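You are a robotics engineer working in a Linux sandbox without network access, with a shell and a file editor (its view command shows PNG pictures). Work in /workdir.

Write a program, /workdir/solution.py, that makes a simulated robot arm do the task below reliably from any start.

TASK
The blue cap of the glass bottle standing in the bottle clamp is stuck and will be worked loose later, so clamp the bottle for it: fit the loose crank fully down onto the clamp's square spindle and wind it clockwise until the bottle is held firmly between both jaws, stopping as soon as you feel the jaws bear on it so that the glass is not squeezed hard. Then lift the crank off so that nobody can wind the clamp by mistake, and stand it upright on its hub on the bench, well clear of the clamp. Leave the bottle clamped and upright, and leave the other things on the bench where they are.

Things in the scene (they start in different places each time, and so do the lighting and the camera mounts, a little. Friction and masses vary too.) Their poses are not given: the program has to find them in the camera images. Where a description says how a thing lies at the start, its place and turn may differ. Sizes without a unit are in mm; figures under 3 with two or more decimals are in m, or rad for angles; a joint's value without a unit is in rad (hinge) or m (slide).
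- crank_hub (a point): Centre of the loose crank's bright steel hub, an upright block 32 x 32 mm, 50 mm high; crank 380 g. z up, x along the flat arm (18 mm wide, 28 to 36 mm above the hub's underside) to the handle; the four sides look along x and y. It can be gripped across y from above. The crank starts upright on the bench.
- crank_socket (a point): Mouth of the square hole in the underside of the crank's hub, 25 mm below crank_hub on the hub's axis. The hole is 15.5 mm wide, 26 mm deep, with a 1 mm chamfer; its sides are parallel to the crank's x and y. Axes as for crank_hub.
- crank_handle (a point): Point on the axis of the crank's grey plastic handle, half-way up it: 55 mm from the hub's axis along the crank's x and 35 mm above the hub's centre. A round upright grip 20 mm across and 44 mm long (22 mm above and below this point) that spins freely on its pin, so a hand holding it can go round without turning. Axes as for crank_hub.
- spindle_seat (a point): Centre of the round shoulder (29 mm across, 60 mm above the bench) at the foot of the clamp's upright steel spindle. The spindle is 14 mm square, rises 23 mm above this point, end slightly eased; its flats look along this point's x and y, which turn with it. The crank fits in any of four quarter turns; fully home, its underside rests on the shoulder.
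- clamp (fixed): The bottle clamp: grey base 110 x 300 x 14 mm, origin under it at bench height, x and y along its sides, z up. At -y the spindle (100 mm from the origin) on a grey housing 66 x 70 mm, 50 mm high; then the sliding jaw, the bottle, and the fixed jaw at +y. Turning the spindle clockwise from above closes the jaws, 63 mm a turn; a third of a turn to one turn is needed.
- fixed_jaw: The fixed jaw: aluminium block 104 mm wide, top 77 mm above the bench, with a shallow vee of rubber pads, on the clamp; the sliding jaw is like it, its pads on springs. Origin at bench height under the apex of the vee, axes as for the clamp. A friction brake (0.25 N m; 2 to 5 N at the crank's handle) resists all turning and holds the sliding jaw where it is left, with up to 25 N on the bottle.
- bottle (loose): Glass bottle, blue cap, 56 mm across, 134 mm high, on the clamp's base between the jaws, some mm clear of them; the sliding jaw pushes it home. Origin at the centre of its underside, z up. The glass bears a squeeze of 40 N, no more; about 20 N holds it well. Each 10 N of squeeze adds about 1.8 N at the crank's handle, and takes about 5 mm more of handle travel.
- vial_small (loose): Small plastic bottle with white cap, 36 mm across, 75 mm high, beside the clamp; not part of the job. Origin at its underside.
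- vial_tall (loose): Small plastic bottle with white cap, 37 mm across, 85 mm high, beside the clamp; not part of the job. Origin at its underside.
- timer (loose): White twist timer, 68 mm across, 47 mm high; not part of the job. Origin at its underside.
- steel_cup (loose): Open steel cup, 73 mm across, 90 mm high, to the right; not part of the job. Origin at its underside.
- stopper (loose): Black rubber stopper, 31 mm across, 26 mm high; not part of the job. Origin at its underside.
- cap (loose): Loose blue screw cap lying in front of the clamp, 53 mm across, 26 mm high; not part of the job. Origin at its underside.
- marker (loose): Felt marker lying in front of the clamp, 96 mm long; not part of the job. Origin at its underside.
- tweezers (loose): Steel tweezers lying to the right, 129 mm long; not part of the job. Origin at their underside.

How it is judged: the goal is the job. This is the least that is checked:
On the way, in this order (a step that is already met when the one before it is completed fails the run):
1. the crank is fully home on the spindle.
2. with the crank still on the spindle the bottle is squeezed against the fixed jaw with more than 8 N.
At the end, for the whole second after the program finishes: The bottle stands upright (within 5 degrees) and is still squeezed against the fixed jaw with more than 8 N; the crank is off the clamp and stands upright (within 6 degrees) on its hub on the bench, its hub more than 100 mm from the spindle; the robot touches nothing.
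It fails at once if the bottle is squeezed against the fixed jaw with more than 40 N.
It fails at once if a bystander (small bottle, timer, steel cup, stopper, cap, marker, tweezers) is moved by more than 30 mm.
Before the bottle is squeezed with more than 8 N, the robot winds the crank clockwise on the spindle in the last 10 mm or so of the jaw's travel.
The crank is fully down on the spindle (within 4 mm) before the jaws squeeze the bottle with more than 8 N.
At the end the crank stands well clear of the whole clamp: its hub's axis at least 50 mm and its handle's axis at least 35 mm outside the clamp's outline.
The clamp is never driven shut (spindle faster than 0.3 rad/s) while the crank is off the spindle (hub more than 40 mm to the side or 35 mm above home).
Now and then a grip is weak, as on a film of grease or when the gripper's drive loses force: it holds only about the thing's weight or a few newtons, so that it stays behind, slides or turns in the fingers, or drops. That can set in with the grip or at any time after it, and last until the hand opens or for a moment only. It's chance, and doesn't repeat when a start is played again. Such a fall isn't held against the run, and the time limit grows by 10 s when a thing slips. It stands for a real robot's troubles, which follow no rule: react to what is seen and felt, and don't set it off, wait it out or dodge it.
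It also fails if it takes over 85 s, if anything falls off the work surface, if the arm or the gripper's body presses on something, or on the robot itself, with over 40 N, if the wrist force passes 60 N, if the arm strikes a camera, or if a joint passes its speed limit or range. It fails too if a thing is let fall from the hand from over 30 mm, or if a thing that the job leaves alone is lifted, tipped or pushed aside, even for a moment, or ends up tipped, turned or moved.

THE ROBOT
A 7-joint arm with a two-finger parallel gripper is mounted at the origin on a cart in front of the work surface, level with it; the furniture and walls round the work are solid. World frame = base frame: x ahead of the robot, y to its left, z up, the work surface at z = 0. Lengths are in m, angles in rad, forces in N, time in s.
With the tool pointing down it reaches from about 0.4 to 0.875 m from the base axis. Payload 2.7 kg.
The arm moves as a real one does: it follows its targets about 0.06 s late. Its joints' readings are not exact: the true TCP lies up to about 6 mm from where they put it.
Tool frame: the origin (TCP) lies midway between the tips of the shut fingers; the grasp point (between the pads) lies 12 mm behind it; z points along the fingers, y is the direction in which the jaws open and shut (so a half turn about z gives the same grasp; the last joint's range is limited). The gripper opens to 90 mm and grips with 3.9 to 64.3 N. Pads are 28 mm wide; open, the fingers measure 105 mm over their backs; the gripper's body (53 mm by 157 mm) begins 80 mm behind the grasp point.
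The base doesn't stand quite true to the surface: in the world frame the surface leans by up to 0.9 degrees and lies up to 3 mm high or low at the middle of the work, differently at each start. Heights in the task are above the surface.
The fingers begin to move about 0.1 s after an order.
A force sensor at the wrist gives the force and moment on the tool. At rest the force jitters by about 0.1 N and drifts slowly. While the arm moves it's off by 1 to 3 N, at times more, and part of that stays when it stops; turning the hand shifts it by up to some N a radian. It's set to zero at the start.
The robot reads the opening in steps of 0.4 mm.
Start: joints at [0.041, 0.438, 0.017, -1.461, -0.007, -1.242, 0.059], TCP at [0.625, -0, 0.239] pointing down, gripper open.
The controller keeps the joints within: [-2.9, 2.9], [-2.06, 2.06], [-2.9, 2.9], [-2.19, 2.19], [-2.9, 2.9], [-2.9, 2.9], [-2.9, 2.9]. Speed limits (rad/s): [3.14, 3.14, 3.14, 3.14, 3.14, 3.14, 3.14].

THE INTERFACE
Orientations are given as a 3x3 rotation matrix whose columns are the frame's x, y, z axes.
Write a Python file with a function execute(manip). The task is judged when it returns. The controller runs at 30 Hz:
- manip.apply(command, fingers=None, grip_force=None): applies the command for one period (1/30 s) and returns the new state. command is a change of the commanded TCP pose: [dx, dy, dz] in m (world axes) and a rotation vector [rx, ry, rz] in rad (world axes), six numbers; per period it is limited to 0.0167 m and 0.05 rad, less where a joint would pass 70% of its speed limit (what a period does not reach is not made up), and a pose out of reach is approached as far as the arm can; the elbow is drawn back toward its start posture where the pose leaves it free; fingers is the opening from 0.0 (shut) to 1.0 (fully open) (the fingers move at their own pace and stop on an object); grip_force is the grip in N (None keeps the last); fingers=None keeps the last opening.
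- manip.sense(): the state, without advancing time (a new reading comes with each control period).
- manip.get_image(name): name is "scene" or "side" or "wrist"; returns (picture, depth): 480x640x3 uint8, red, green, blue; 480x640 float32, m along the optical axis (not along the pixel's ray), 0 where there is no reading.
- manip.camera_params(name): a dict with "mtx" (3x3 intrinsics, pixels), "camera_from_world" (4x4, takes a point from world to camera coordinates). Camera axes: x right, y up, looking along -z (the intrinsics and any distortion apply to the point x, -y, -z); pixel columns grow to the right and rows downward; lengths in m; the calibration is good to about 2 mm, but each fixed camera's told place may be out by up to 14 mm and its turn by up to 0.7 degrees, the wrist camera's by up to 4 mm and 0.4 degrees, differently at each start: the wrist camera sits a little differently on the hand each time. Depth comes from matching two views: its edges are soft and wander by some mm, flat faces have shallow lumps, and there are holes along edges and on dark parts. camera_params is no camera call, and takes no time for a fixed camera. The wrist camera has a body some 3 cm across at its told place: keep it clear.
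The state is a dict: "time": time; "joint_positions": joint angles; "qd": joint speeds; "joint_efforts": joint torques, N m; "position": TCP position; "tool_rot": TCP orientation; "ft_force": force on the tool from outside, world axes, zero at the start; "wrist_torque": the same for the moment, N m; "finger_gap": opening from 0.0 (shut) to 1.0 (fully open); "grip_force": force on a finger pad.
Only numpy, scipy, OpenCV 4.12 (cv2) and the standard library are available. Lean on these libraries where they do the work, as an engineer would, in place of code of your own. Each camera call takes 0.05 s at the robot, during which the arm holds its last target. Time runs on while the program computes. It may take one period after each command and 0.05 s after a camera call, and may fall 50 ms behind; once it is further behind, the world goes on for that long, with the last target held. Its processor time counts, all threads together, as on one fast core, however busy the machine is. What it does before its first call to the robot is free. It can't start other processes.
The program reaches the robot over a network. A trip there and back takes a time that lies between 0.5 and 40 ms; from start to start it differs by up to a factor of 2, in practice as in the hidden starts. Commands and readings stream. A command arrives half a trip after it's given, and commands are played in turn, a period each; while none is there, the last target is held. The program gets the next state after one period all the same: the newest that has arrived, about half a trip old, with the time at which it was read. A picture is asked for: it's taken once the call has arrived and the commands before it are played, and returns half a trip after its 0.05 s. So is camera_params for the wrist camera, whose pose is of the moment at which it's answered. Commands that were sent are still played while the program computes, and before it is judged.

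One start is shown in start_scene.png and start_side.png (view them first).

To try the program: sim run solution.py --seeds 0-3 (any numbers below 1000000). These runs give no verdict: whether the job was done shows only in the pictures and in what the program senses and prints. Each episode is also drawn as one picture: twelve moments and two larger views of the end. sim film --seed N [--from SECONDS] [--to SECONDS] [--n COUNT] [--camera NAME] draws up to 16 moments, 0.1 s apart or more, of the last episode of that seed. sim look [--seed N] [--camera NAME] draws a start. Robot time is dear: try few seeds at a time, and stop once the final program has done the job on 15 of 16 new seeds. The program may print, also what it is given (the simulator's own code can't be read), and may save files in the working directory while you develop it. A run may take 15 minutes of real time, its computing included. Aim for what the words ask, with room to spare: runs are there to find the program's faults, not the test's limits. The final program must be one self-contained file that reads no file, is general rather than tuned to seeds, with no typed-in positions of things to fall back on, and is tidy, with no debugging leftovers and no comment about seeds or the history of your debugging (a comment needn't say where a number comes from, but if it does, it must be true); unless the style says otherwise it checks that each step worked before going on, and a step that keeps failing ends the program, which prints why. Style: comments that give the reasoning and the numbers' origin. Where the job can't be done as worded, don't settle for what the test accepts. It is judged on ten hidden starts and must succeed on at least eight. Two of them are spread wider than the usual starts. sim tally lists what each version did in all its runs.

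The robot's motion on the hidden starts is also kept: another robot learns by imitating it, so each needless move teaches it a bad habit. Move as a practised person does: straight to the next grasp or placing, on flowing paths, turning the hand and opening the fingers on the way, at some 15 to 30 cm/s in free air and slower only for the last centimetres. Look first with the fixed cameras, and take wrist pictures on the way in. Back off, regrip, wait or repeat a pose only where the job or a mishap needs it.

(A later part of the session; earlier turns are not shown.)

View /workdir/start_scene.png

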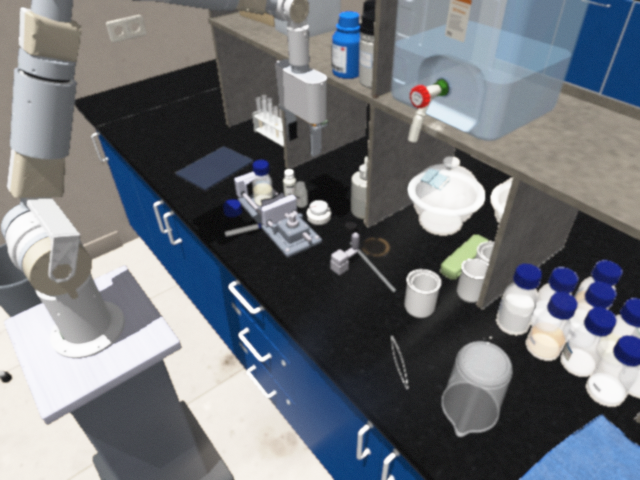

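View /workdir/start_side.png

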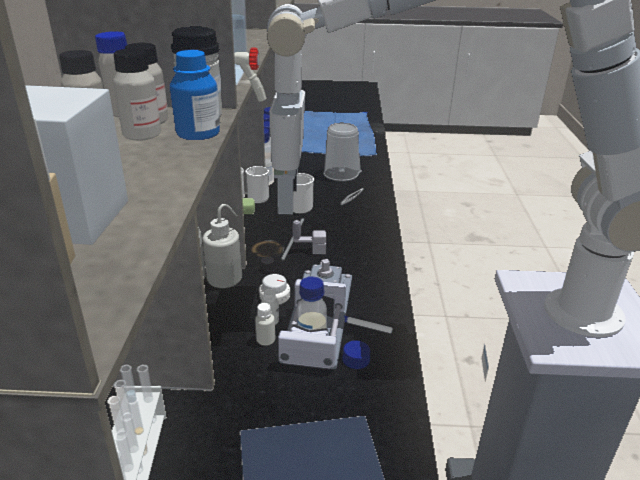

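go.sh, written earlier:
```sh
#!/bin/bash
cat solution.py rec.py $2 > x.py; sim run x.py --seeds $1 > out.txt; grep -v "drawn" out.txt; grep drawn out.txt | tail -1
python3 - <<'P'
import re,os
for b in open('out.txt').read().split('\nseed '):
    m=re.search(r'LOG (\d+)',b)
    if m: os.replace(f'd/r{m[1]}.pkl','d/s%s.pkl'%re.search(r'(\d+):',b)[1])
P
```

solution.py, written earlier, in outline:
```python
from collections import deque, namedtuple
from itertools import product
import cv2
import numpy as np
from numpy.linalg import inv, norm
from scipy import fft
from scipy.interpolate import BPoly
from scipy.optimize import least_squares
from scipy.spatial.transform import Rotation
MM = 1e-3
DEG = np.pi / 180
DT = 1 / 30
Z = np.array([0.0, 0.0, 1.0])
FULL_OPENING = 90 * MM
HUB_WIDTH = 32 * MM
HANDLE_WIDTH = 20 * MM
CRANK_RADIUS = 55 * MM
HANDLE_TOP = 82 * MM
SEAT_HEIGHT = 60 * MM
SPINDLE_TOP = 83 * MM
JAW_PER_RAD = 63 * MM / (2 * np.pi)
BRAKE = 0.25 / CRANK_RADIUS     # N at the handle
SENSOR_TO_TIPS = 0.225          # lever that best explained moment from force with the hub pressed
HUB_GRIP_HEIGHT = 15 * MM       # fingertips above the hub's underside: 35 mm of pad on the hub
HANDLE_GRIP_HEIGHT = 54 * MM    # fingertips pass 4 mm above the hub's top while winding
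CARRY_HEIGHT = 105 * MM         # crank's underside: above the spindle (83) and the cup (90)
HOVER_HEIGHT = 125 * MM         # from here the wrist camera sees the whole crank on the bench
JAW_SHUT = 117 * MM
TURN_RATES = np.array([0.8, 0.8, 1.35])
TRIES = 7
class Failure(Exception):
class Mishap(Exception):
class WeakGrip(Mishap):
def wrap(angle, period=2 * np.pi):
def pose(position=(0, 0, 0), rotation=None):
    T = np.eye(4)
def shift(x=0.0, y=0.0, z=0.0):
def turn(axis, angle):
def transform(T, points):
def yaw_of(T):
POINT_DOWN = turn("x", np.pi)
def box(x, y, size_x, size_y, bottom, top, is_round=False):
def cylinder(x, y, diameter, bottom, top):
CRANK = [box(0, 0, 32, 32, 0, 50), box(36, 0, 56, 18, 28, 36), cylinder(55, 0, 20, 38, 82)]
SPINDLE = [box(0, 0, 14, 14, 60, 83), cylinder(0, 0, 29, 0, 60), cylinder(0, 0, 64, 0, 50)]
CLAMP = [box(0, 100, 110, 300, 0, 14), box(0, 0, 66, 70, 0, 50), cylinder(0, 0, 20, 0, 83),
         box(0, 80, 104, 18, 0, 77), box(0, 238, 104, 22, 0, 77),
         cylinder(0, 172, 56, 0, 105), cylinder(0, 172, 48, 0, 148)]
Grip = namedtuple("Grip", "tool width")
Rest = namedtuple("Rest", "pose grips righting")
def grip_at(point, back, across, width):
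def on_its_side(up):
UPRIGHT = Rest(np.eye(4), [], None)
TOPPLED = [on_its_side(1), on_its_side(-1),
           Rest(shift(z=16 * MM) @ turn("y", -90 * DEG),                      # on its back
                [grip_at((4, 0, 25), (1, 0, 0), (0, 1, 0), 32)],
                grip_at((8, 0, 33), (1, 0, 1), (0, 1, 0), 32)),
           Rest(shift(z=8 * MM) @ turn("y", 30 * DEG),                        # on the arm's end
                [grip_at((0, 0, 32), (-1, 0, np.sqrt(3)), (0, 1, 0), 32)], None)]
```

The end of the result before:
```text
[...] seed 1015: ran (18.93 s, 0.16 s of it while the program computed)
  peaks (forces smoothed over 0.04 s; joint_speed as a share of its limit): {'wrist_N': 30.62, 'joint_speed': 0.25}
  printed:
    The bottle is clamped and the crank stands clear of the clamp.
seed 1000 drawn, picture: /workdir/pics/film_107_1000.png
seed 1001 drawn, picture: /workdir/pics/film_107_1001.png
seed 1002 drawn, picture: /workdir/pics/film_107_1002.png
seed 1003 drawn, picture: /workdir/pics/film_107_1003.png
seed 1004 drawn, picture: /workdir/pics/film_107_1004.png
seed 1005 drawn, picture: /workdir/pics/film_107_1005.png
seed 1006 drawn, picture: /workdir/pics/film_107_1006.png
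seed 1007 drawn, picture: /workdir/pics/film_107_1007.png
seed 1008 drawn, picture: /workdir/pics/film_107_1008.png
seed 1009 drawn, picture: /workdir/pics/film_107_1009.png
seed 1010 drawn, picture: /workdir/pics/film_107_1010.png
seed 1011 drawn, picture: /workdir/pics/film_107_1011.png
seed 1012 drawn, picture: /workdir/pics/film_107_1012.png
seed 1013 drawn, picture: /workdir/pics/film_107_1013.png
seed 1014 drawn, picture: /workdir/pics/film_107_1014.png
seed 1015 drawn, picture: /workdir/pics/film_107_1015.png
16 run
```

```bash
cd /workdir; cat > hook_stop.py <<'E'

TRIES=1
E
./go.sh 1011,1006,1012,1015,1004,1001 hook_stop.py | grep -v LOG; cat > t11.py <<'E'
from solution import *
import pickle,sys
T=[]
for s in sys.argv[1:]:
  o=pickle.load(open(f'd/s{s}.pkl','rb'))
  print(s,[(l[0],round(l[2]['time'],1),l[2]['ft_force'].round().tolist()) for l in o['log'] if np.linalg.norm(l[2]['ft_force'])>22][::3])
  for sh in [x for x in o['shots'] if x[1]=='look_at_held'][:2]:
    st=sh[3];tool=pose(st['position'],st['tool_rot']);v=View(sh[2],o['par']['wrist']['mtx'],tool@o['mount'],tool)
    if tool[2,3]<.1: continue
    sp,m=search(v, SPINDLE, o['job']['clamp'][:2,3], 30 * MM, np.arange(0, 90, 15) * DEG, size=36 * MM,step=1.2 * MM, level=70 * MM, rim=0, ceiling=92 * MM)
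    sp,e=refine(v, SPINDLE, sp, (0, 0, 70 * MM), radius=22 * MM,floor=48 * MM, ceiling=95 * MM)
    print('  ',m,e,(v.plane*1000).round(1),transform(inv(tool),sp[:3,3]).round(3))
    T.append(sh[2][0][:380,:,::-1])
while len(T)%3: T.append(T[0]*0)
cv2.imwrite('a.png',np.vstack([np.hstack(T[i:i+3]) for i in range(0,len(T),3)]))
E
python3 t11.py 1011 1006 1012 1015 1004 1001
```

View /workdir/a.png

```text
seed 1011: ran (7.7 s, 0.07 s of it while the program computed)
  peaks (forces smoothed over 0.04 s; joint_speed as a share of its limit): {'wrist_N': 11.4, 'joint_speed': 0.17}
  printed:
    4.8 s: the crank is not on the spindle yet
    5.6 s: the crank is not on the spindle yet
    6.4 s: the crank is not on the spindle yet
    6.4 s: the crank does not go onto the spindle
    Stopped: 1 tries have failed
seed 1006: ran (20.92 s, 0.28 s of it while the program computed)
  peaks (forces smoothed over 0.04 s; joint_speed as a share of its limit): {'wrist_N': 21.94, 'joint_speed': 0.48}
  printed:
    5.1 s: the crank is not on the spindle yet
    The bottle is clamped and the crank stands clear of the clamp.
seed 1012: ran (19.74 s, 0.12 s of it while the program computed)
  peaks (forces smoothed over 0.04 s; joint_speed as a share of its limit): {'wrist_N': 12.99, 'joint_speed': 0.26}
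  printed:
    The bottle is clamped and the crank stands clear of the clamp.
seed 1015: ran (15.82 s, 0.15 s of it while the program computed)
  peaks (forces smoothed over 0.04 s; joint_speed as a share of its limit): {'wrist_N': 11.76, 'joint_speed': 0.25}
  printed:
    14.5 s: the crank slid out of the fingers
    Stopped: 1 tries have failed
seed 1004: ran (19.6 s, 0.21 s of it while the program computed)
  peaks (forces smoothed over 0.04 s; joint_speed as a share of its limit): {'wrist_N': 28.01, 'joint_speed': 0.24}
  printed:
    The bottle is clamped and the crank stands clear of the clamp.
seed 1001: ran (19.53 s, 0.18 s of it while the program computed)
  peaks (forces smoothed over 0.04 s; joint_speed as a share of its limit): {'wrist_N': 27.21, 'joint_speed': 0.28}
  printed:
    The bottle is clamped and the crank stands clear of the clamp.
6 run
seed 1015 drawn, picture: /workdir/pics/film_113_1015.png
1011 []
   0.6172895 0.0024746864 [-8.3  5.7  3.6] [ 0.079 -0.014  0.136]
   0.564943 0.002601137 [-7.5  7.3  3.4] [ 0.051 -0.039  0.133]
1006 [('stand', 18.6, [-4.0, 3.0, 23.0])]
   0.015157044 0.00068756775 [-1.3 22.2  1.8] [ 0.062 -0.075  0.121]
   0.028436154 0.00073603203 [-2.1 20.5  1.6] [ 0.023 -0.036  0.12 ]
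1012 []
   0.023575515 0.00072722184 [-12.4  -2.8   6.9] [ 0.028 -0.042  0.121]
1015 []
   0.012265503 0.0006905277 [-3.9 12.1  2.3] [ 0.028 -0.045  0.123]
1004 [('stand', 17.2, [-6.0, 4.0, 29.0]), ('stand', 17.3, [-5.0, 4.0, 28.0])]
   0.015775055 0.0006873226 [-13.5  12.3   5.8] [ 0.03  -0.042  0.123]
1001 [('stand', 17.1, [-4.0, 4.0, 32.0]), ('stand', 17.2, [-3.0, 3.0, 26.0])]
   0.012149423 0.000812533 [-26.7   6.8  11.5] [ 0.028 -0.043  0.123]
```

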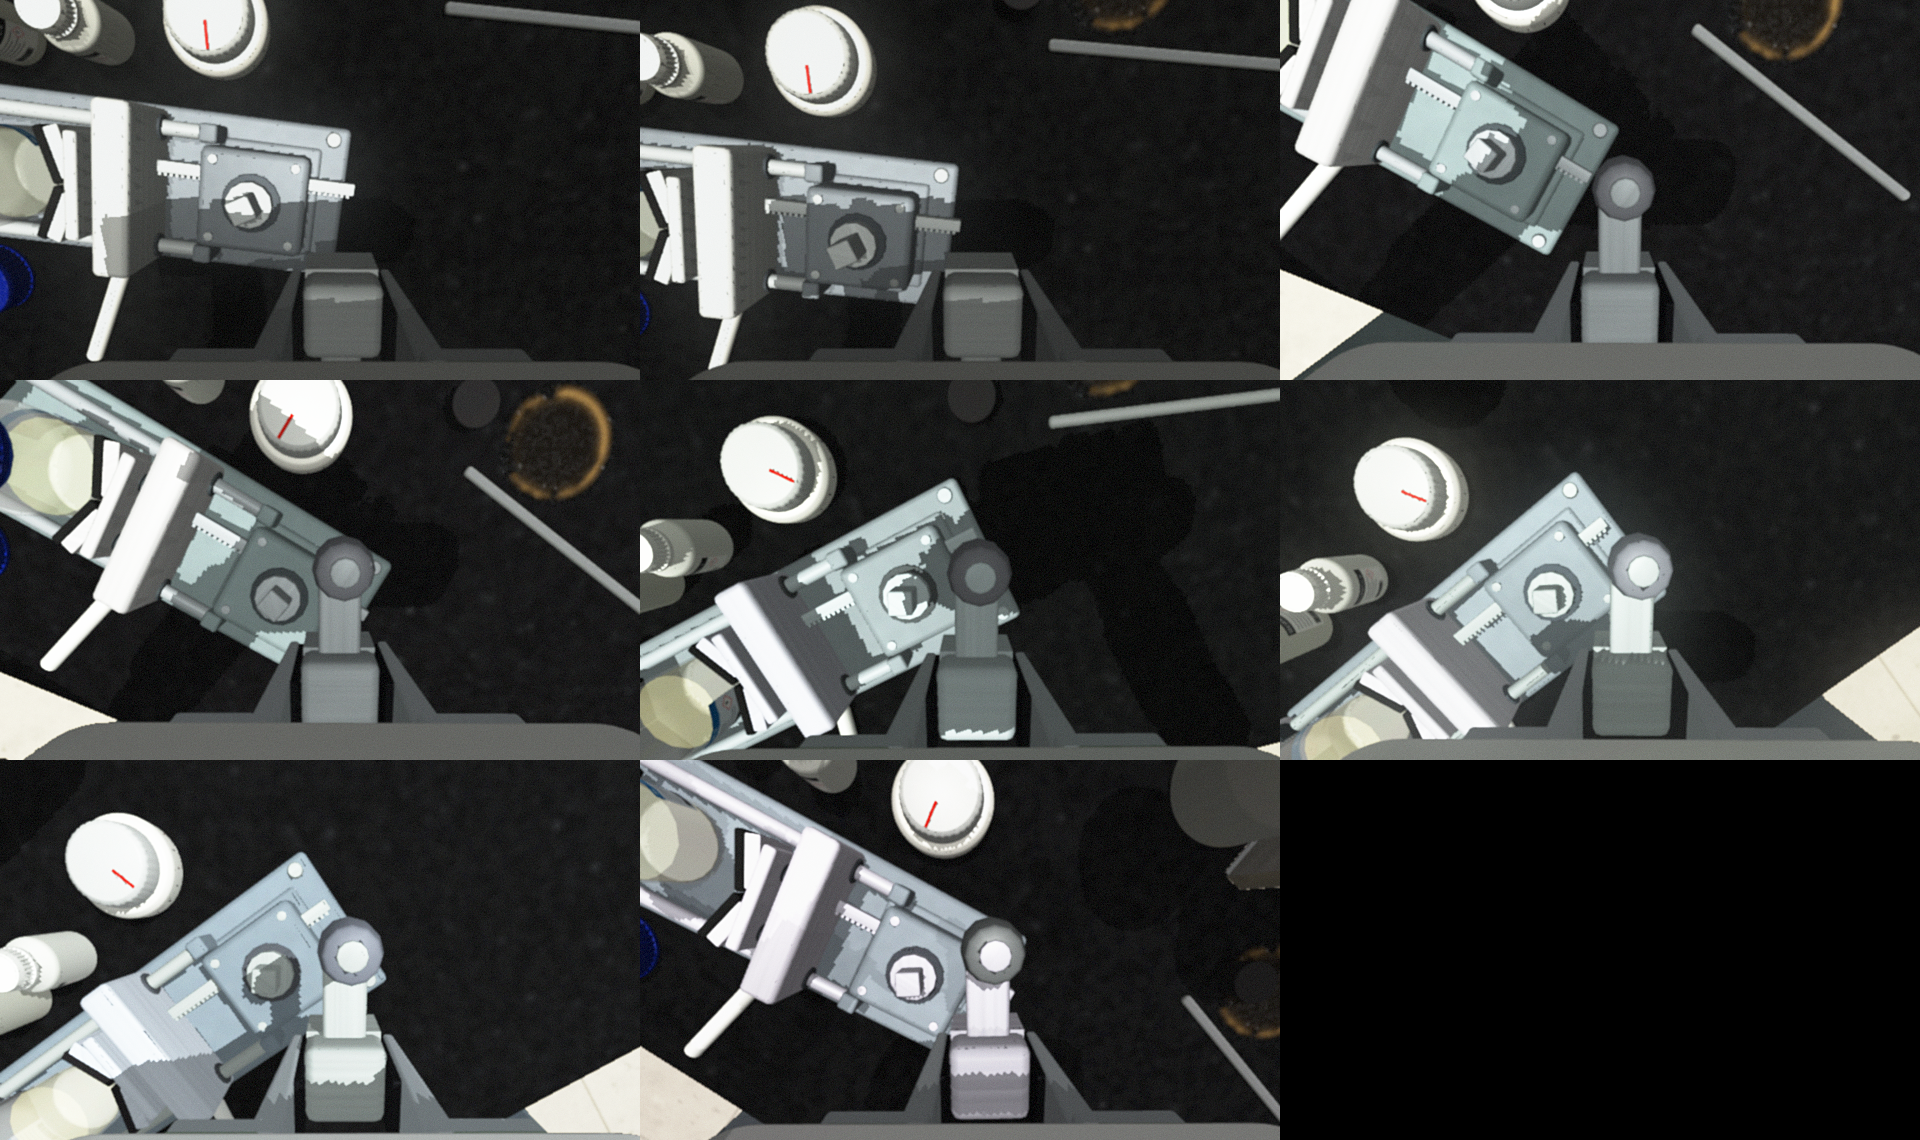

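```bash
cd /workdir; cat > t12.py <<'E'
from solution import *
import solution,pickle,glob,time
np.set_printoptions(suppress=True,linewidth=150)
L=pickle.load(open('d/s1001.pkl','rb'))['log']
for l in L:
    if 16.85<l[2]['time']<17.5: print(l[0],round(l[2]['time'],2),round(l[2]['finger_gap']*90,1),l[2]['ft_force'].round(1),(l[2]['position'][2]*1000).round(1),((l[2]['position']-l[1][:3,3])*1000).round(1))
for f in sorted(glob.glob('d/s*.pkl')):
    o=pickle.load(open(f,'rb'));p=o['par']['scene'];sc=View(o['shots'][0][2],p['mtx'],inv(p['camera_from_world'])@POINT_DOWN);true=o['job']['clamp']
    r=find_clamp(sc);k,m=find_crank(sc,r)
    def W(sh):
        st=sh[3];tool=pose(st['position'],st['tool_rot']);return View(sh[2],o['par']['wrist']['mtx'],tool@o['mount'],tool)
    c=locate_crank(W(o['shots'][2]),k[:2,3],.045,true)
    v=W(o['shots'][1]);sp,mm=search(v, SPINDLE, r[:2,3], 45 * MM, np.arange(0, 90, 15) * DEG, size=36 * MM,step=1.2 * MM, level=70 * MM, rim=0, ceiling=92 * MM)
    print(f[3:-4],((true-r)[:2,3]*1000).round(),round((yaw_of(true)-yaw_of(r))/DEG),'crank',c and ((c[0]-k)[:2,3]*1000).round(),'m %.2f'%m,'sp0 %.3f'%mm,((true-sp)[:2,3]*1000).round())
E
python3 t12.py
```

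```text
stand 16.88 31.9 [-0.1 -0.2 -4. ] 19.8 [ 0.3 -0.4  2.8]
stand 16.92 31.9 [-0.2 -0.2 -4.8] 17.9 [ 0.2 -0.3  1.8]
stand 16.95 31.9 [-0.3 -0.2 -4.3] 16.5 [-0.1 -0.2  1.3]
stand 16.98 31.9 [-0.4 -0.4 -3.8] 15.5 [-0.2 -0.2  1.1]
stand 17.02 31.9 [-0.5 -0.3 -3.4] 14.8 [-0.1 -0.2  1.2]
stand 17.05 31.9 [-0.2 -0.2 -3.4] 14.1 [ 0.1 -0.2  1.4]
stand 17.08 31.9 [ 0.1 -0.1 -3.3] 13.5 [ 0.3 -0.3  1.5]
stand 17.12 31.9 [-2.7  2.9 16.3] 12.9 [ 0.5 -0.2  1.8]
stand 17.15 31.9 [-3.7  3.8 31.9] 12.8 [ 0.5 -0.2  2.5]
stand 17.18 31.9 [-3.7  3.6 30.8] 12.8 [ 0.5 -0.2 -0.1]
stand 17.22 31.9 [-3.2  3.2 26.6] 12.8 [ 0.5 -0.3 -0. ]
stand 17.25 31.9 [-3.   3.1 26.4] 12.8 [ 0.5 -0.3 -0.1]
stand 17.28 32.7 [-0.8  0.  -0.1] 12.5 [ 0.3 -0.2 -0.4]
stand 17.32 35.4 [ 0.3 -0.6  1.2] 12.7 [ 0.5 -0.3 -0.2]
stand 17.35 38.5 [-2.4 -0.1 -1.1] 12.5 [ 0.1 -0.2 -0.4]
stand 17.38 42.0 [ 1.4 -0.   0.6] 12.6 [ 0.5 -0.1 -0.3]
stand 17.42 45.9 [-0.7 -0.7 -0.4] 12.5 [ 0.3 -0.  -0.9]
stand 17.45 49.8 [-0.1 -0.2 -0.2] 12.6 [ 0.4 -0.  -2.6]
stand 17.48 54.0 [ 0.3 -0.6 -1.1] 13.0 [-0.3  0.2 -4.9]
0 [ 1. 16.] -2 crank [ 5. 12.] m 0.12 sp0 0.024 [ 1. -2.]
1 [-13. -13.] 4 crank [-12.   6.] m 0.15 sp0 0.015 [-0. -1.]
10 [-3.  1.] 0 crank [-9. -2.] m 0.14 sp0 0.241 [-14.   8.]
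1001 [ 5. -6.] -4 crank [ 4. -8.] m 0.17 sp0 0.012 [1. 0.]
1004 [-27. -23.] -2 crank [-12.  -6.] m 0.16 sp0 0.019 [1. 2.]
1006 [-6.  6.] 0 crank [-1. -1.] m 0.17 sp0 0.033 [-4. -4.]
1011 [ 70. -70.] 20 crank [-4. -7.] m 0.16 sp0 0.012 [ 70. -76.]
1012 [11.  6.] -2 crank [17. 14.] m 0.23 sp0 0.018 [-0.  0.]
1015 [-5. -2.] -4 crank [4. 7.] m 0.20 sp0 0.015 [ 1. -1.]
11 [7. 1.] -2 crank [5. 2.] m 0.23 sp0 0.012 [ 1. -0.]
12 [-10.  10.] -4 crank [-13.   5.] m 0.14 sp0 0.020 [-3. -1.]
13 [ 8. 13.] 4 crank [-3.  6.] m 0.16 sp0 0.012 [ 0. -1.]
14 [  2. -10.] 4 crank [  1. -16.] m 0.16 sp0 0.014 [-1. -1.]
15 [-13.  11.] 2 crank [-4. 15.] m 0.23 sp0 0.050 [-15.  -2.]
16 [-7.  4.] 2 crank [-5. -4.] m 0.22 sp0 0.017 [-0. -2.]
17 [ -5. -10.] -4 crank [-5. -1.] m 0.17 sp0 0.015 [-0. -2.]
18 [-21.  11.] 0 crank [-11.  12.] m 0.17 sp0 0.018 [-1. -1.]
19 [11. -5.] -4 crank [10. -1.] m 0.20 sp0 0.014 [-1.  1.]
2 [  0. -17.] -2 crank [ -3. -11.] m 0.12 sp0 0.015 [ 0. -0.]
20 [-0. 23.] -2 crank [-3. 16.] m 0.17 sp0 0.170 [  2. -17.]
21 [-1.  4.] 0 crank [-1.  8.] m 0.15 sp0 0.013 [ 1. -1.]
22 [5. 9.] -2 crank [8. 9.] m 0.23 sp0 0.015 [ 0. -1.]
23 [5. 8.] -2 crank [ 0. 11.] m 0.21 sp0 0.016 [ 1. -2.]
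24 [ 7. -8.] 2 crank [-2. -5.] m 0.15 sp0 0.016 [1. 1.]
25 [-13.  13.] -4 crank [-5. 16.] m 0.17 sp0 0.014 [-0. -1.]
26 [  7. -10.] -6 crank [14. -1.] m 0.16 sp0 0.011 [ 2. -1.]
27 [-6. -7.] 0 crank [-10.  -4.] m 0.12 sp0 0.023 [-4.  0.]
28 [  6. -17.] -2 crank [ -2. -11.] m 0.11 sp0 0.012 [0. 2.]
29 [-22.   9.] 0 crank [-15.  14.] m 0.15 sp0 0.014 [ 1. -0.]
3 [-0. -2.] -2 crank [-7.  2.] m 0.20 sp0 0.063 [-17.  -3.]
30 [-13.   4.] 2 crank [-11.   8.] m 0.24 sp0 0.018 [ 0. -1.]
31 [16.  2.] 2 crank [4. 3.] m 0.11 sp0 0.013 [2. 0.]
32 [ 8. -4.] -2 crank [6. 6.] m 0.18 sp0 0.013 [ 1. -2.]
33 [-5. 15.] -2 crank [ 1. 24.] m 0.19 sp0 0.015 [ 1. -2.]
34 [-3.  8.] 0 crank [-0.  0.] m 0.22 sp0 0.020 [0. 1.]
35 [-3. 28.] 2 crank [-3. 24.] m 0.15 sp0 0.011 [ 1. -2.]
36 [ 0. -6.] 2 crank [-3.  1.] m 0.14 sp0 0.015 [ 1. -1.]
37 [-15.  14.] 0 crank [-21.   6.] m 0.19 sp0 0.019 [ 0. -1.]
38 [ 2. 15.] -2 crank [ 5. 17.] m 0.17 sp0 0.017 [ 0. -3.]
4 [16. -2.] -2 crank [6. 4.] m 0.27 sp0 0.029 [-8. -3.]
5 [0. 1.] -2 crank [-5.  1.] m 0.17 sp0 0.015 [ 3. -1.]
6 [-11. -14.] -2 crank [-7.  2.] m 0.28 sp0 0.021 [3. 2.]
7 [-3. 11.] 0 crank [5. 0.] m 0.17 sp0 0.015 [1. 0.]
8 [-6.  8.] 2 crank [-16.  16.] m 0.12 sp0 0.020 [0. 1.]
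9 [-1. -5.] 2 crank [4. 4.] m 0.18 sp0 0.015 [2. 1.]
```

```bash
cd /workdir && cat -n solution.py | sed -n 1,620p
```

```bash
cd /workdir && cat -n solution.py | sed -n 620,1200p
```

```text
     1	"""Clamp the bottle: fit the crank on the spindle, wind by feel, stand the crank aside.
     2	
     3	Poses are 4x4 matrices. The crank's origin is the mouth of its socket; the clamp's and the
     4	spindle's is on the spindle's axis at bench height. Lengths are in m unless marked MM.
     5	"""
     6	from collections import deque, namedtuple
     7	from itertools import product
     8	
     9	import cv2
    10	import numpy as np
    11	from numpy.linalg import inv, norm
    12	from scipy import fft
    13	from scipy.interpolate import BPoly
    14	from scipy.optimize import least_squares
    15	from scipy.spatial.transform import Rotation
    16	
    17	cv2.setNumThreads(1)
    18	
    19	MM = 1e-3
    20	DEG = np.pi / 180
    21	DT = 1 / 30
    22	Z = np.array([0.0, 0.0, 1.0])
    23	
    24	# Sizes from the task description.
    25	FULL_OPENING = 90 * MM
    26	HUB_WIDTH = 32 * MM
    27	HANDLE_WIDTH = 20 * MM
    28	CRANK_RADIUS = 55 * MM
    29	HANDLE_TOP = 82 * MM
    30	SEAT_HEIGHT = 60 * MM
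    31	SPINDLE_TOP = 83 * MM
    32	JAW_PER_RAD = 63 * MM / (2 * np.pi)
    33	BRAKE = 0.25 / CRANK_RADIUS     # N at the handle
    34	
    35	SENSOR_TO_TIPS = 0.225          # lever that best explained moment from force with the hub pressed
    36	HUB_GRIP_HEIGHT = 15 * MM       # fingertips above the hub's underside: 35 mm of pad on the hub
    37	HANDLE_GRIP_HEIGHT = 54 * MM    # fingertips pass 4 mm above the hub's top while winding
    38	CARRY_HEIGHT = 105 * MM         # crank's underside: above the spindle (83) and the cup (90)
    39	HOVER_HEIGHT = 125 * MM         # from here the wrist camera sees the whole crank on the bench
    40	# With the bottle held, the sliding jaw's back is seen about 115.5 mm from the spindle's axis;
    41	# reckoned from the crank's turn, the socket's play adds 1.5 mm. This only tells when to slow
    42	# down and whether a stop is plausible; the stop itself is felt.
    43	JAW_SHUT = 117 * MM
    44	# rad/s about x, y, z. The controller allows 1.5; leaning the hand takes faster joints than yawing.
    45	TURN_RATES = np.array([0.8, 0.8, 1.35])
    46	TRIES = 7
    47	
    48	
    49	class Failure(Exception):
    50	    """The job cannot go on."""
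    51	
    52	
    53	class Mishap(Exception):
    54	    """A step did not work; the job goes on from wherever the crank now is."""
    55	
    56	
    57	class WeakGrip(Mishap):
    58	    """The pads lost their force, and the crank was let go where it had been gripped."""
    59	
    60	
    61	# ---------------------------------------------------------------- geometry
    62	
    63	def wrap(angle, period=2 * np.pi):
    64	    return (angle + period / 2) % period - period / 2
    65	
    66	
    67	def pose(position=(0, 0, 0), rotation=None):
    68	    T = np.eye(4)
    69	    T[:3, 3] = position
    70	    if rotation is not None:
    71	        T[:3, :3] = rotation
    72	    return T
    73	
    74	
    75	def shift(x=0.0, y=0.0, z=0.0):
    76	    return pose((x, y, z))
    77	
    78	
    79	def turn(axis, angle):
    80	    return pose(rotation=Rotation.from_euler(axis, angle).as_matrix())
    81	
    82	
    83	def transform(T, points):
    84	    return np.asarray(points) @ T[:3, :3].T + T[:3, 3]
    85	
    86	
    87	def yaw_of(T):
    88	    return np.arctan2(T[1, 0], T[0, 0])
    89	
    90	
    91	POINT_DOWN = turn("x", np.pi)
    92	
    93	
    94	def box(x, y, size_x, size_y, bottom, top, is_round=False):
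    95	    """An upright solid of a model, given in mm."""
    96	    low = np.array([x - size_x / 2, y - size_y / 2, bottom], np.float32) * MM
    97	    high = np.array([x + size_x / 2, y + size_y / 2, top], np.float32) * MM
    98	    return is_round, low, high
    99	
   100	
   101	def cylinder(x, y, diameter, bottom, top):
   102	    return box(x, y, diameter, diameter, bottom, top, True)
   103	
   104	
   105	CRANK = [box(0, 0, 32, 32, 0, 50), box(36, 0, 56, 18, 28, 36), cylinder(55, 0, 20, 38, 82)]
   106	SPINDLE = [box(0, 0, 14, 14, 60, 83), cylinder(0, 0, 29, 0, 60), cylinder(0, 0, 64, 0, 50)]
   107	# Base, housing, spindle, sliding jaw, fixed jaw, bottle and its cap. The places of the last
   108	# four are read off wrist pictures and need only be rough.
   109	CLAMP = [box(0, 100, 110, 300, 0, 14), box(0, 0, 66, 70, 0, 50), cylinder(0, 0, 20, 0, 83),
   110	         box(0, 80, 104, 18, 0, 77), box(0, 238, 104, 22, 0, 77),
   111	         cylinder(0, 172, 56, 0, 105), cylinder(0, 172, 48, 0, 148)]
   112	
   113	
   114	Grip = namedtuple("Grip", "tool width")
   115	Rest = namedtuple("Rest", "pose grips righting")
   116	
   117	
   118	def grip_at(point, back, across, width):
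   119	    """A grip in the crank's frame (mm): pad centre, direction to the wrist, closing direction."""
   120	    z = -np.array(back) / norm(back)
   121	    axes = np.c_[np.cross(across, z), across, z]
   122	    return Grip(pose((np.array(point) + 12 * z) * MM, axes), width * MM)
   123	
   124	
   125	def on_its_side(up):
   126	    """From the hub's back to the arm's end the crank is 80 mm long, within the hand's 90.
   127	
   128	    The pads keep off the handle, which would roll out of them.
   129	    """
   130	    return Rest(shift(z=16 * MM) @ turn("x", up * 90 * DEG),
   131	                [grip_at((0, 4 * up, 25), (0, up, 0), (0, 0, 1), 50),
   132	                 grip_at((24, 3 * up, 23), (0, up, 0), (1, 0, 0), 80)],
   133	                grip_at((24, 4 * up, 23), (0, up, 1), (1, 0, 0), 80))
   134	
   135	
   136	# The ways the crank can lie on the bench after a fall: its pose there, the grips from straight
   137	# above, and the slanting grip with which it can be turned upright (None if the first will do).
   138	UPRIGHT = Rest(np.eye(4), [], None)
   139	TOPPLED = [on_its_side(1), on_its_side(-1),
   140	           Rest(shift(z=16 * MM) @ turn("y", -90 * DEG),                      # on its back
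   141	                [grip_at((4, 0, 25), (1, 0, 0), (0, 1, 0), 32)],
   142	                grip_at((8, 0, 33), (1, 0, 1), (0, 1, 0), 32)),
   143	           Rest(shift(z=8 * MM) @ turn("y", 30 * DEG),                        # on the arm's end
   144	                [grip_at((0, 0, 32), (-1, 0, np.sqrt(3)), (0, 1, 0), 32)], None)]
   145	
   146	
   147	def outside_clamp(clamp, points):
   148	    """Distance of points from the outline of the clamp's base, 0 within it."""
   149	    _, low, high = CLAMP[0]
   150	    local = transform(inv(clamp), points)[..., :2]
   151	    return norm(local - np.clip(local, low[:2], high[:2]), axis=-1)
   152	
   153	
   154	def cast(model, T, origin, rays):
   155	    """For each ray, the multiple of it at which it meets the model placed at T (inf: never)."""
   156	    o = ((origin - T[:3, 3]) @ T[:3, :3]).astype(np.float32)
   157	    d = np.moveaxis(rays @ T[:3, :3], -1, 0).astype(np.float32, order="C")
   158	    d[np.abs(d) < 1e-7] = 1e-7
   159	    first = np.full(d.shape[1:], np.inf, np.float32)
   160	    for is_round, low, high in model:
   161	        enter, leave = -np.inf, np.inf
   162	        for k in (2,) if is_round else (0, 1, 2):
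   163	            a, b = (low[k] - o[k]) / d[k], (high[k] - o[k]) / d[k]
   164	            enter, leave = np.maximum(enter, np.minimum(a, b)), np.minimum(leave, np.maximum(a, b))
   165	        if is_round:
   166	            c = o[:2] - (low[:2] + high[:2]) / 2
   167	            a, b = d[0] ** 2 + d[1] ** 2, c[0] * d[0] + c[1] * d[1]
   168	            root = np.sqrt(np.maximum(b * b - a * (c @ c - (high[0] - low[0]) ** 2 / 4), 0))
   169	            enter, leave = np.maximum(enter, (-b - root) / a), np.minimum(leave, (root - b) / a)
   170	        first = np.where((enter < leave) & (enter < first), enter, first)
   171	    return first
   172	
   173	
   174	# ---------------------------------------------------------------- vision
   175	
   176	class View:
   177	    """A colour and depth picture with the camera's pose (x right, y down, z ahead).
   178	
   179	    Heights are taken above the bench as this picture shows it, which cancels most of the
   180	    bench's lean and of the errors in the camera's and the arm's calibration.
   181	    """
   182	
   183	    def __init__(self, picture, matrix, camera, tool=None):
   184	        self.tool = tool
   185	        colour, self.depth = picture
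   186	        self.grey = cv2.cvtColor(colour, cv2.COLOR_RGB2GRAY)
   187	        self.focal, self.centre = matrix[0, 0], matrix[:2, 2]
   188	        self.camera, self.origin = camera, camera[:3, 3]
   189	        points, valid = self.cloud(np.s_[::6, ::6])
   190	        x, y, z = np.moveaxis(points, -1, 0)
   191	        # The bench is the dark, nearly level surface within the arm's reach.
   192	        points = points[valid & (self.grey[::6, ::6] < 80) & (abs(z) < 0.04)
   193	                        & (x > 0.38) & (x < 0.75) & (abs(y) < 0.5)]
   194	        if len(points) < 50:
   195	            raise Failure("the bench is not in the picture")
   196	        design = np.c_[points[:, :2], np.ones(len(points))]
   197	        self.plane = np.array([0, 0, np.median(points[:, 2])])
   198	        for tolerance in (15 * MM, 8 * MM, 5 * MM):
   199	            near = abs(points[:, 2] - design @ self.plane) < tolerance
   200	            self.plane = np.linalg.lstsq(design[near], points[near, 2], rcond=None)[0]
   201	
   202	    def rays(self, window):
   203	        u = (np.arange(640)[window[1]] - self.centre[0]) / self.focal
   204	        v = (np.arange(480)[window[0]] - self.centre[1]) / self.focal
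   205	        x, y, z = self.camera[:3, :3].T
   206	        return u[None, :, None] * x + v[:, None, None] * y + z
   207	
   208	    def cloud(self, window):
   209	        depth = self.depth[window]
   210	        return self.origin + self.rays(window) * depth[..., None], depth > 0
   211	
   212	    def points(self, frame, window=np.s_[::2, ::2]):
   213	        """The valid points of a window, in the given frame."""
   214	        points, valid = self.cloud(window)
   215	        return transform(inv(frame), points[valid])
   216	
   217	    def project(self, points):
   218	        local = transform(inv(self.camera), points)
   219	        pixels = local[..., :2] / local[..., 2:] * self.focal + self.centre
   220	        return pixels.astype(np.float32), local[..., 2]
   221	
   222	    def bench(self, x, y):
   223	        return self.plane[0] * x + self.plane[1] * y + self.plane[2]
   224	
   225	    def on_bench(self, xy, yaw):
   226	        """The pose of a thing that stands upright on the bench."""
   227	        lean = Rotation.from_rotvec([self.plane[1], -self.plane[0], 0]).as_matrix()
   228	        return pose((*xy, self.bench(*xy)), lean) @ turn("z", yaw)
   229	
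   230	    def grid(self, xy, cells, step, level):
   231	        x, y = np.meshgrid(*(c + step * np.arange(-n, n + 1) for c, n in zip(xy, cells)),
   232	                           indexing="ij")
   233	        return np.stack([x, y, self.bench(x, y) + level], -1)
   234	
   235	    def sample(self, grid):
   236	        """What is seen along the ray through each grid point: point, height, validity, grey."""
   237	        pixels, distance = self.project(grid)
   238	        depth = cv2.remap(self.depth, pixels, None, cv2.INTER_NEAREST)
   239	        points = self.origin + (grid - self.origin) * (depth / distance)[..., None]
   240	        height = points[..., 2] - self.bench(points[..., 0], points[..., 1])
   241	        return points, height, depth > 0, cv2.remap(self.grey, pixels, None, cv2.INTER_LINEAR)
   242	
   243	
   244	def search(view, model, xy, span, yaws, size, step, level, rim, ceiling,
   245	           silhouette=0.0, allowed=None, rest=UPRIGHT):
   246	    """Find a model on the bench within span of xy. Returns its place and the misfit.
   247	
   248	    The picture is resampled on a level grid, so that moving the model only shifts its image,
   249	    and the squared height difference over the model and a rim round it is found for all shifts
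   250	    at once by FFT. The misfit is 0 for a perfect match and 1 for bare bench. What is above
   251	    the ceiling (the hand) counts as unseen. size is the model's radius.
   252	    """
   253	    n = round(size / step)
   254	    reach = np.round(np.broadcast_to(span, 2) / step).astype(int)
   255	    grid = view.grid(xy, n + reach, step, level)
   256	    points, height, valid, grey = view.sample(grid)
   257	    relevant = True if allowed is None else allowed(points)
   258	    seen = valid & (height < ceiling) & relevant
   259	    height = np.maximum(height, 0) * seen
   260	    bright = (grey > np.median(grey) + 25) & relevant
   261	    shape = [fft.next_fast_len(k, True) for k in height.shape]
   262	
   263	    def spectra(*images):
   264	        return fft.rfft2(np.array(images, np.float32), shape)
   265	
   266	    observed = spectra(height ** 2, height, seen, bright)
   267	    rays = view.grid(xy, (n, n), step, level) - view.origin
   268	    camera_height = view.origin[2] - view.bench(*view.origin[:2])
   269	    disc = cv2.getStructuringElement(cv2.MORPH_ELLIPSE, (2 * round(rim / step) + 1,) * 2)
   270	    misfits = []
   271	    for yaw in yaws:
   272	        along = cast(model, view.on_bench(xy, yaw) @ rest.pose, view.origin, rays)
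   273	        hit = np.isfinite(along)
   274	        mask = cv2.dilate(hit.astype(np.float32), disc)
   275	        ideal = np.where(hit, camera_height + (level - camera_height) * along, 0)
   276	        ideal = cv2.GaussianBlur(ideal, (0, 0), 1.0) * mask
   277	        energy = (ideal ** 2).sum()
   278	        # An unseen part of the model costs 0.3 of a missing one.
   279	        kernels = spectra(mask / energy, -2 * ideal / energy, 0.7 * ideal ** 2 / energy,
   280	                          silhouette * (mask - 2 * hit) / hit.sum())
   281	        misfit = fft.irfft2((observed * kernels.conj()).sum(0), shape) + 0.3 + silhouette
   282	        misfits.append(misfit[:2 * reach[0] + 1, :2 * reach[1] + 1])
   283	    misfits, places = np.array(misfits), grid[n:-n, n:-n]
   284	    if allowed is not None:
   285	        misfits[:, ~allowed(places)] = np.inf
   286	    k, i, j = np.unravel_index(misfits.argmin(), misfits.shape)
   287	    return view.on_bench(places[i, j, :2], yaws[k]), misfits[k, i, j]
   288	
   289	
   290	def refine(view, model, T, centre, radius, floor, ceiling, stride=1, rest=UPRIGHT, allowed=None):
   291	    """Gauss-Newton fit of the model's place and yaw to the depth round its point `centre`.
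   292	
   293	    Heights are clipped at the floor so that the background does not matter, and residuals are
   294	    blurred as the depth's edges are. A toppled crank may lean on something, so its tilt is
   295	    fitted too. Returns the place and the mean residual.
   296	    """
   297	    (u, v), distance = view.project(transform(T @ rest.pose, centre))
   298	    r = radius * view.focal / distance
   299	    if not (0 < u < 640 and 0 < v < 480):
< truncated lines 300-365 >
...65	    """The crank's place on the bench at the clamp's spindle end, to about 2 cm, and the misfit."""
   366	    return search(scene, CRANK, (0.55, -0.24), (0.19, 0.34), np.arange(0, 360, 15) * DEG,
   367	                  size=0.12, step=5 * MM, level=35 * MM, rim=15 * MM, ceiling=0.2,
   368	                  silhouette=0.3, allowed=crank_ground(clamp), rest=rest)
   369	
   370	
   371	def locate_crank(wrist, xy, span, clamp, rests=(UPRIGHT,)):
   372	    """The crank near xy in a wrist picture: its place, to about 1 mm, and how it rests, or None."""
   373	    allowed = crank_ground(clamp)
   374	
   375	    def find(rest, near, within, step):
   376	        return *search(wrist, CRANK, near, within, np.arange(0, 360, 12) * DEG, size=0.12,
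   377	                       step=step, level=40 * MM, rim=8 * MM, ceiling=0.1, rest=rest,
   378	                       allowed=allowed), rest
   379	
   380	    if span > 50 * MM:
   381	        # Far from xy the crank is seen from another side, so each find is searched again.
   382	        finds = [find(rest, xy, span, 5 * MM) for rest in rests]
   383	        finds = [find(rest, rough[:2, 3], 25 * MM, 3 * MM) for rough, _, rest in finds]
   384	    else:
   385	        finds = [find(rest, xy, span, 3 * MM) for rest in rests]
   386	    for rough, misfit, rest in sorted(finds, key=lambda found: found[1]):
   387	        if misfit > 0.25:
   388	            break
   389	        place, error = refine(wrist, CRANK, rough, (25 * MM, 0, 40 * MM), radius=55 * MM,
   390	                              floor=18 * MM, ceiling=92 * MM, stride=2, rest=rest, allowed=allowed)
   391	        # True fits leave 0.3 to 0.9 mm.
   392	        if error < 1.25 * MM and place[2, 2] > np.cos(25 * DEG):
   393	            return (wrist.on_bench(place[:2, 3], yaw_of(place)) if rest is UPRIGHT else place), rest
   394	    return None
   395	
   396	
   397	def locate_spindle(wrist, xy):
   398	    """The spindle near xy in a wrist picture, to about 0.5 mm and 2 degrees, or None."""
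   399	    spindle, misfit = search(wrist, SPINDLE, xy, 30 * MM, np.arange(0, 90, 15) * DEG, size=36 * MM,
   400	                             step=1.2 * MM, level=70 * MM, rim=0, ceiling=92 * MM)
   401	    spindle, error = refine(wrist, SPINDLE, spindle, (0, 0, 70 * MM), radius=22 * MM,
   402	                            floor=48 * MM, ceiling=95 * MM)
   403	    if misfit > 0.06 or error > 1.6 * MM:
   404	        return None
   405	    # The depth's edges wander, so the yaw is finished on the grey picture: averaged along a
   406	    # flat, the profile across its edges is sharpest at the true yaw.
   407	    log_grey = np.log(wrist.grey + np.float32(10))
   408	    along, across = np.meshgrid(np.arange(-6, 6.1, 0.5) * MM, np.arange(4.5, 10.6, 0.25) * MM)
   409	    strip = np.stack([along, across, np.full_like(along, SPINDLE_TOP)], -1)
   410	    strips = np.vstack([transform(turn("z", k * np.pi / 2), strip) for k in range(4)])
   411	    offsets = np.arange(-9, 9.1, 0.5) * DEG
   412	    sharpness = []
   413	    for offset in offsets:
   414	        pixels, _ = wrist.project(transform(spindle @ turn("z", offset), strips))
   415	        profiles = cv2.remap(log_grey, pixels, None, cv2.INTER_CUBIC).mean(1).reshape(4, -1)
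   416	        sharpness.append((np.diff(profiles) ** 2).sum())
   417	    # In deep shadow the peak is flat, and a weak prior leaves the decision to the depth.
   418	    score = np.log(sharpness) - 0.15 * (offsets / (6 * DEG)) ** 2
   419	    return spindle @ turn("z", offsets[score.argmax()])
   420	
   421	
   422	def locate_jaw(wrist, clamp):
   423	    """Distance from the spindle's axis to the sliding jaw's back, or None if it is hidden."""
   424	    x, y, z = wrist.points(clamp, np.s_[:370, :]).T
   425	    # Between the rack and the jaw's top, its back is the first thing beyond the housing.
   426	    band = (z > 52 * MM) & (z < 70 * MM) & (abs(x) < 46 * MM) & (y > 42 * MM) & (y < 135 * MM)
   427	    if band.sum() < 60:
   428	        return None
   429	    x, y = x[band], y[band]
   430	    line = np.array([0, np.percentile(y, 15)])
   431	    for tolerance in (6 * MM, 3 * MM, 1.5 * MM):
   432	        near = abs(y - np.polyval(line, x)) < tolerance
   433	        if near.sum() < 40 or np.ptp(x[near]) < 30 * MM:
   434	            return None
   435	        line = np.polyfit(x[near], y[near], 1)
   436	    return line[1] / np.hypot(1, line[0])
   437	
   438	
   439	def locate_handle(wrist, crank):
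   440	    """The crank on the spindle, turned and raised to where its handle's top is seen, or None."""
   441	    points = wrist.points(crank, np.s_[:375:2, ::2])
   442	    radius = norm(points[:, :2], axis=1)
   443	    _, across, ahead = transform(inv(wrist.tool) @ crank, points).T
   444	    not_finger = (abs(across) < 10 * MM) | (ahead > 5 * MM)
   445	    points = points[not_finger & (abs(radius - CRANK_RADIUS) < 15 * MM)
   446	                    & (points[:, 2] > HANDLE_TOP - 10 * MM) & (points[:, 2] < HANDLE_TOP + 25 * MM)]
   447	    if len(points) < 30:
   448	        return None
   449	    top = np.percentile(points[:, 2], 80)
   450	    x, y, _ = points[abs(points[:, 2] - top) < 5 * MM].mean(0)
   451	    if abs(np.hypot(x, y) - CRANK_RADIUS) > 8 * MM:
   452	        return None
   453	    return crank @ turn("z", np.arctan2(y, x)) @ shift(z=top - HANDLE_TOP)
   454	
   455	
   456	def mount_error(wrist):
   457	    """How far the wrist camera is from its told place, in the tool frame, from the open fingers."""
   458	    x, y, z = wrist.points(wrist.tool, np.s_[240:380, 100:560]).T / MM
   459	    pads = (z > -42) & (z < -20) & (x > -5) & (x < 6) & (abs(y) < 55)
   460	    middle = (np.median(y[pads & (y > 35)]) + np.median(y[pads & (y < -35)])) / 2
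   461	    side = abs(y - middle)
   462	    front = np.median(x[(z > -65) & (z < -35) & (side > 51) & (side < 54) & (x > 4) & (x < 22)])
   463	    pad_top = np.median(z[(z > -60) & (z < -42) & (side > 46) & (side < 47.5)
   464	                          & (x > -8) & (x < front - 5)])
   465	    # The fingers' front faces and the pads' upper ends: means of 30 pictures with varied mounts.
   466	    return np.nan_to_num(np.array([13.2 - front, -middle, -51.7 - pad_top])) * MM
   467	
   468	
   469	def crank_in_hand(wrist, grip):
   470	    """The crank's pose in the tool frame, given the pose it was gripped at, or None.
   471	
   472	    The pads fix all but a slide and a turn in their plane; those are fitted to the section
   473	    of the depth picture midway between the fingers.
   474	    """
   475	    x, y, z = wrist.points(wrist.tool @ grip, np.s_[60:375, 290:400:2]).T / MM
   476	    section = (abs(y) < 6) & (z > -8) & (z < 62) & (x > -35) & (x < 42)
   477	    if section.sum() < 200:
   478	        return None
   479	    x, z = x[section][::3], z[section][::3]
   480	    pivot = 32.0    # middle of the pads
   481	
   482	    def distance(q):
   483	        c, s = np.cos(q[2] * DEG), np.sin(q[2] * DEG)
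   484	        dx, dz = x - q[0], z - q[1] - pivot
   485	        local = np.stack([c * dx - s * dz, s * dx + c * dz + pivot], -1)
   486	        gaps = []
   487	        for _, low, high in CRANK:
   488	            out = np.maximum(low[::2] / MM - local, local - high[::2] / MM)
   489	            gaps.append(norm(np.maximum(out, 0), axis=1) + np.minimum(out.max(1), 0))
   490	        return np.min(gaps, 0)
   491	
   492	    def fit(start):
   493	        return least_squares(distance, start, loss="cauchy", f_scale=0.7, xtol=1e-3, ftol=1e-3)
   494	
   495	    best = fit([0.1, 0.1, 0.1])
   496	    if np.mean(abs(best.fun) < 1.2) < 0.7:
   497	        starts = product([0.1], [0.1, -10, -20], [-15, 0.1, 15, 30, 45])
   498	        best = min(map(fit, starts), key=lambda result: result.cost)
   499	    if np.mean(abs(best.fun) < 1.2) < 0.6:
   500	        return None
   501	    dx, dz, pitch = best.x * (MM, MM, DEG)
   502	    return grip @ shift(dx, 0, dz + pivot * MM) @ turn("y", pitch) @ shift(z=-pivot * MM)
   503	
   504	
   505	def free_spot(scene, offset, clamp, yaw, room=35 * MM, ignore=None):
   506	    """The nearest place at the clamp's spindle end where the crank can stand at this yaw.
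   507	
   508	    offset takes the scene camera's positions to the arm's; room is what the hand needs round
   509	    the hub; ignore is a point round which the crank itself lies.
   510	    """
   511	    step = 4 * MM
   512	    grid = scene.grid(clamp[:2, 3] - offset + (0, -0.25), (70, 70), step, 0.0)
   513	    points, height, valid, grey = scene.sample(grid)
   514	    # Thin steel things show only by their brightness, the black stopper only by its height.
   515	    taken = (grey > np.median(grey) + 30) | (valid & (abs(height) > 12 * MM))
   516	    if ignore is not None:
   517	        points[~valid] = grid[~valid]
   518	        taken &= norm(points[..., :2] + offset - ignore[:2], axis=-1) > 75 * MM
   519	    taken = cv2.morphologyEx(taken.astype(np.uint8), cv2.MORPH_OPEN, np.ones((1, 2)))
   520	    free = cv2.distanceTransform(np.pad(1 - taken, 1), cv2.DIST_L2, 5)[1:-1, 1:-1] * step
   521	    arm = CRANK_RADIUS * np.array([np.cos(yaw), np.sin(yaw), 0])
   522	    free_at_handle = np.roll(free, -np.round(arm[:2] / step).astype(int), (0, 1))
   523	    margin = np.minimum(free - room, free_at_handle - room + 25 * MM)
   524	    hubs = grid + (*offset, 0)
   525	    # "Well clear" is taken as 40 mm more than the 50 and 35 mm that are asked for. Beyond
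   526	    # 0.62 m the wrist camera would come near the shelving.
   527	    usable = ((outside_clamp(clamp, hubs) > 55 * MM + room) & (margin > 5 * MM)
   528	              & (outside_clamp(clamp, hubs + arm) > 40 * MM + room)
   529	              & (transform(inv(clamp), hubs)[..., 1] < -60 * MM)
   530	              & (norm(hubs[..., :2], axis=-1) > 0.45) & (hubs[..., 0] < 0.62))
   531	    if not usable.any():
   532	        raise Failure("there is no free place for the crank on the bench")
   533	    cost = norm(hubs - clamp[:3, 3], axis=-1) - 8 * np.minimum(margin, 25 * MM)
   534	    return hubs[usable][cost[usable].argmin(), :2]
   535	
   536	
   537	# ---------------------------------------------------------------- the robot
   538	
   539	class Robot:
   540	    """Streams tool poses, keeps the latest readings and takes pictures."""
   541	
   542	    def __init__(self, manip):
   543	        self.manip = manip
   544	        self.state = manip.sense()
   545	        self.target = self.tool
   546	        self.wrenches = deque([np.zeros(6)], maxlen=3)
   547	        self.fingers = {}
   548	        self.held_width = None
   549	        self.gripped_at = None      # set for as long as a weak grip could simply be renewed
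   550	        self.adrift = False         # the controller has cut a command short
   551	        self.wrist_matrix = None
   552	        self.mount = None
   553	
   554	    @property
   555	    def tool(self):
   556	        return pose(self.state["position"], self.state["tool_rot"])
   557	
   558	    @property
   559	    def gap(self):
   560	        return self.state["finger_gap"] * FULL_OPENING
   561	
   562	    @property
   563	    def wrench(self):
   564	        """Force and moment at the wrist, averaged over 0.1 s."""
   565	        return np.mean(self.wrenches, 0)
   566	
   567	    @property
   568	    def force(self):
   569	        return self.wrench[:3]
   570	
   571	    def step(self, target):
   572	        """One control period. Raises Mishap if the fingers have lost what they held."""
   573	        rotation = Rotation.from_matrix(target[:3, :3] @ self.target[:3, :3].T).as_rotvec()
   574	        command = np.r_[target[:3, 3] - self.target[:3, 3], rotation]
   575	        # Kept within the controller's limits, so that its target and ours stay the same.
   576	        command /= max(1, norm(command[:3]) / 0.016, norm(rotation) / 0.049)
   577	        self.state = self.manip.apply(command, **self.fingers)
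   578	        self.target = pose(self.target[:3, 3] + command[:3],
   579	                           Rotation.from_rotvec(command[3:]).as_matrix() @ self.target[:3, :3])
   580	        self.wrenches.append(np.r_[self.state["ft_force"], self.state["wrist_torque"]])
   581	        # The elbow stops at 2.19 rad, and the joints are held to 70% of 3.14 rad/s.
   582	        self.adrift |= bool(abs(self.state["joint_positions"][3]) > 2.18
   583	                            or abs(self.state["qd"]).max() > 2.15)
   584	        if self.held_width and abs(self.gap - self.held_width) > 4 * MM:
   585	            self.held_width = None
   586	            raise Mishap("the crank slid out of the fingers")
   587	        if self.gripped_at is not None and self.held_width:
   588	            if self.state["position"][2] > self.gripped_at[2, 3] + 20 * MM:
   589	                self.gripped_at = None
   590	            elif self.state["grip_force"] < 0.3 * self.fingers["grip_force"]:
   591	                self.put_back()
   592	
   593	    def put_back(self):
   594	        """The grip has gone weak before the crank was properly lifted: put it back and let go."""
   595	        place, self.gripped_at = self.gripped_at, None
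   596	        if self.held_width > HANDLE_WIDTH + 5 * MM:
   597	            self.move(place, speed=0.06)
   598	        self.release(min(self.gap + 12 * MM, FULL_OPENING))
   599	        raise WeakGrip("the grip went weak")
   600	
   601	    def move(self, goal, via=(), speed=0.3, start_speed=0.0, end_speed=0.0, turn_during=(0, 1)):
   602	        """One flowing move: a Bezier curve pulled towards the via points, eased at both ends."""
   603	        start = self.target
   604	        controls = np.array([start[:3, 3], *via, goal[:3, 3]])
   605	        curve = BPoly(controls[:, None], [0, 1])(np.linspace(0, 1, 80))
   606	        arc = np.r_[0, np.cumsum(norm(np.diff(curve, axis=0), axis=1) + 1e-9)]
   607	        length = arc[-1]
   608	        rotation = Rotation.from_matrix(goal[:3, :3] @ start[:3, :3].T).as_rotvec()
   609	        begin, end = turn_during
   610	        # A cubic peaks at 1.5 times its mean speed and at 6 L / T^2 in acceleration (kept to
   611	        # 1.2 m/s^2).
   612	        duration = max(1.5 * length / (speed + (start_speed + end_speed) / 4),
   613	                       np.sqrt(6 * length / 1.2),
   614	                       1.5 * norm(rotation / TURN_RATES) / (end - begin), 0.2)
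   615	        count = int(np.ceil(duration / DT))
   616	        lead, tail = np.minimum(np.array([start_speed, end_speed]) * duration, 2 * length)
   617	        for t in np.arange(1, count + 1) / count:
   618	            s = length * t * t * (3 - 2 * t) + t * (1 - t) * (lead * (1 - t) - tail * t)
   619	            u = np.clip((t - begin) / (end - begin), 0, 1)
   620	            turned = Rotation.from_rotvec(rotation * u * u * (3 - 2 * u)).as_matrix()
```

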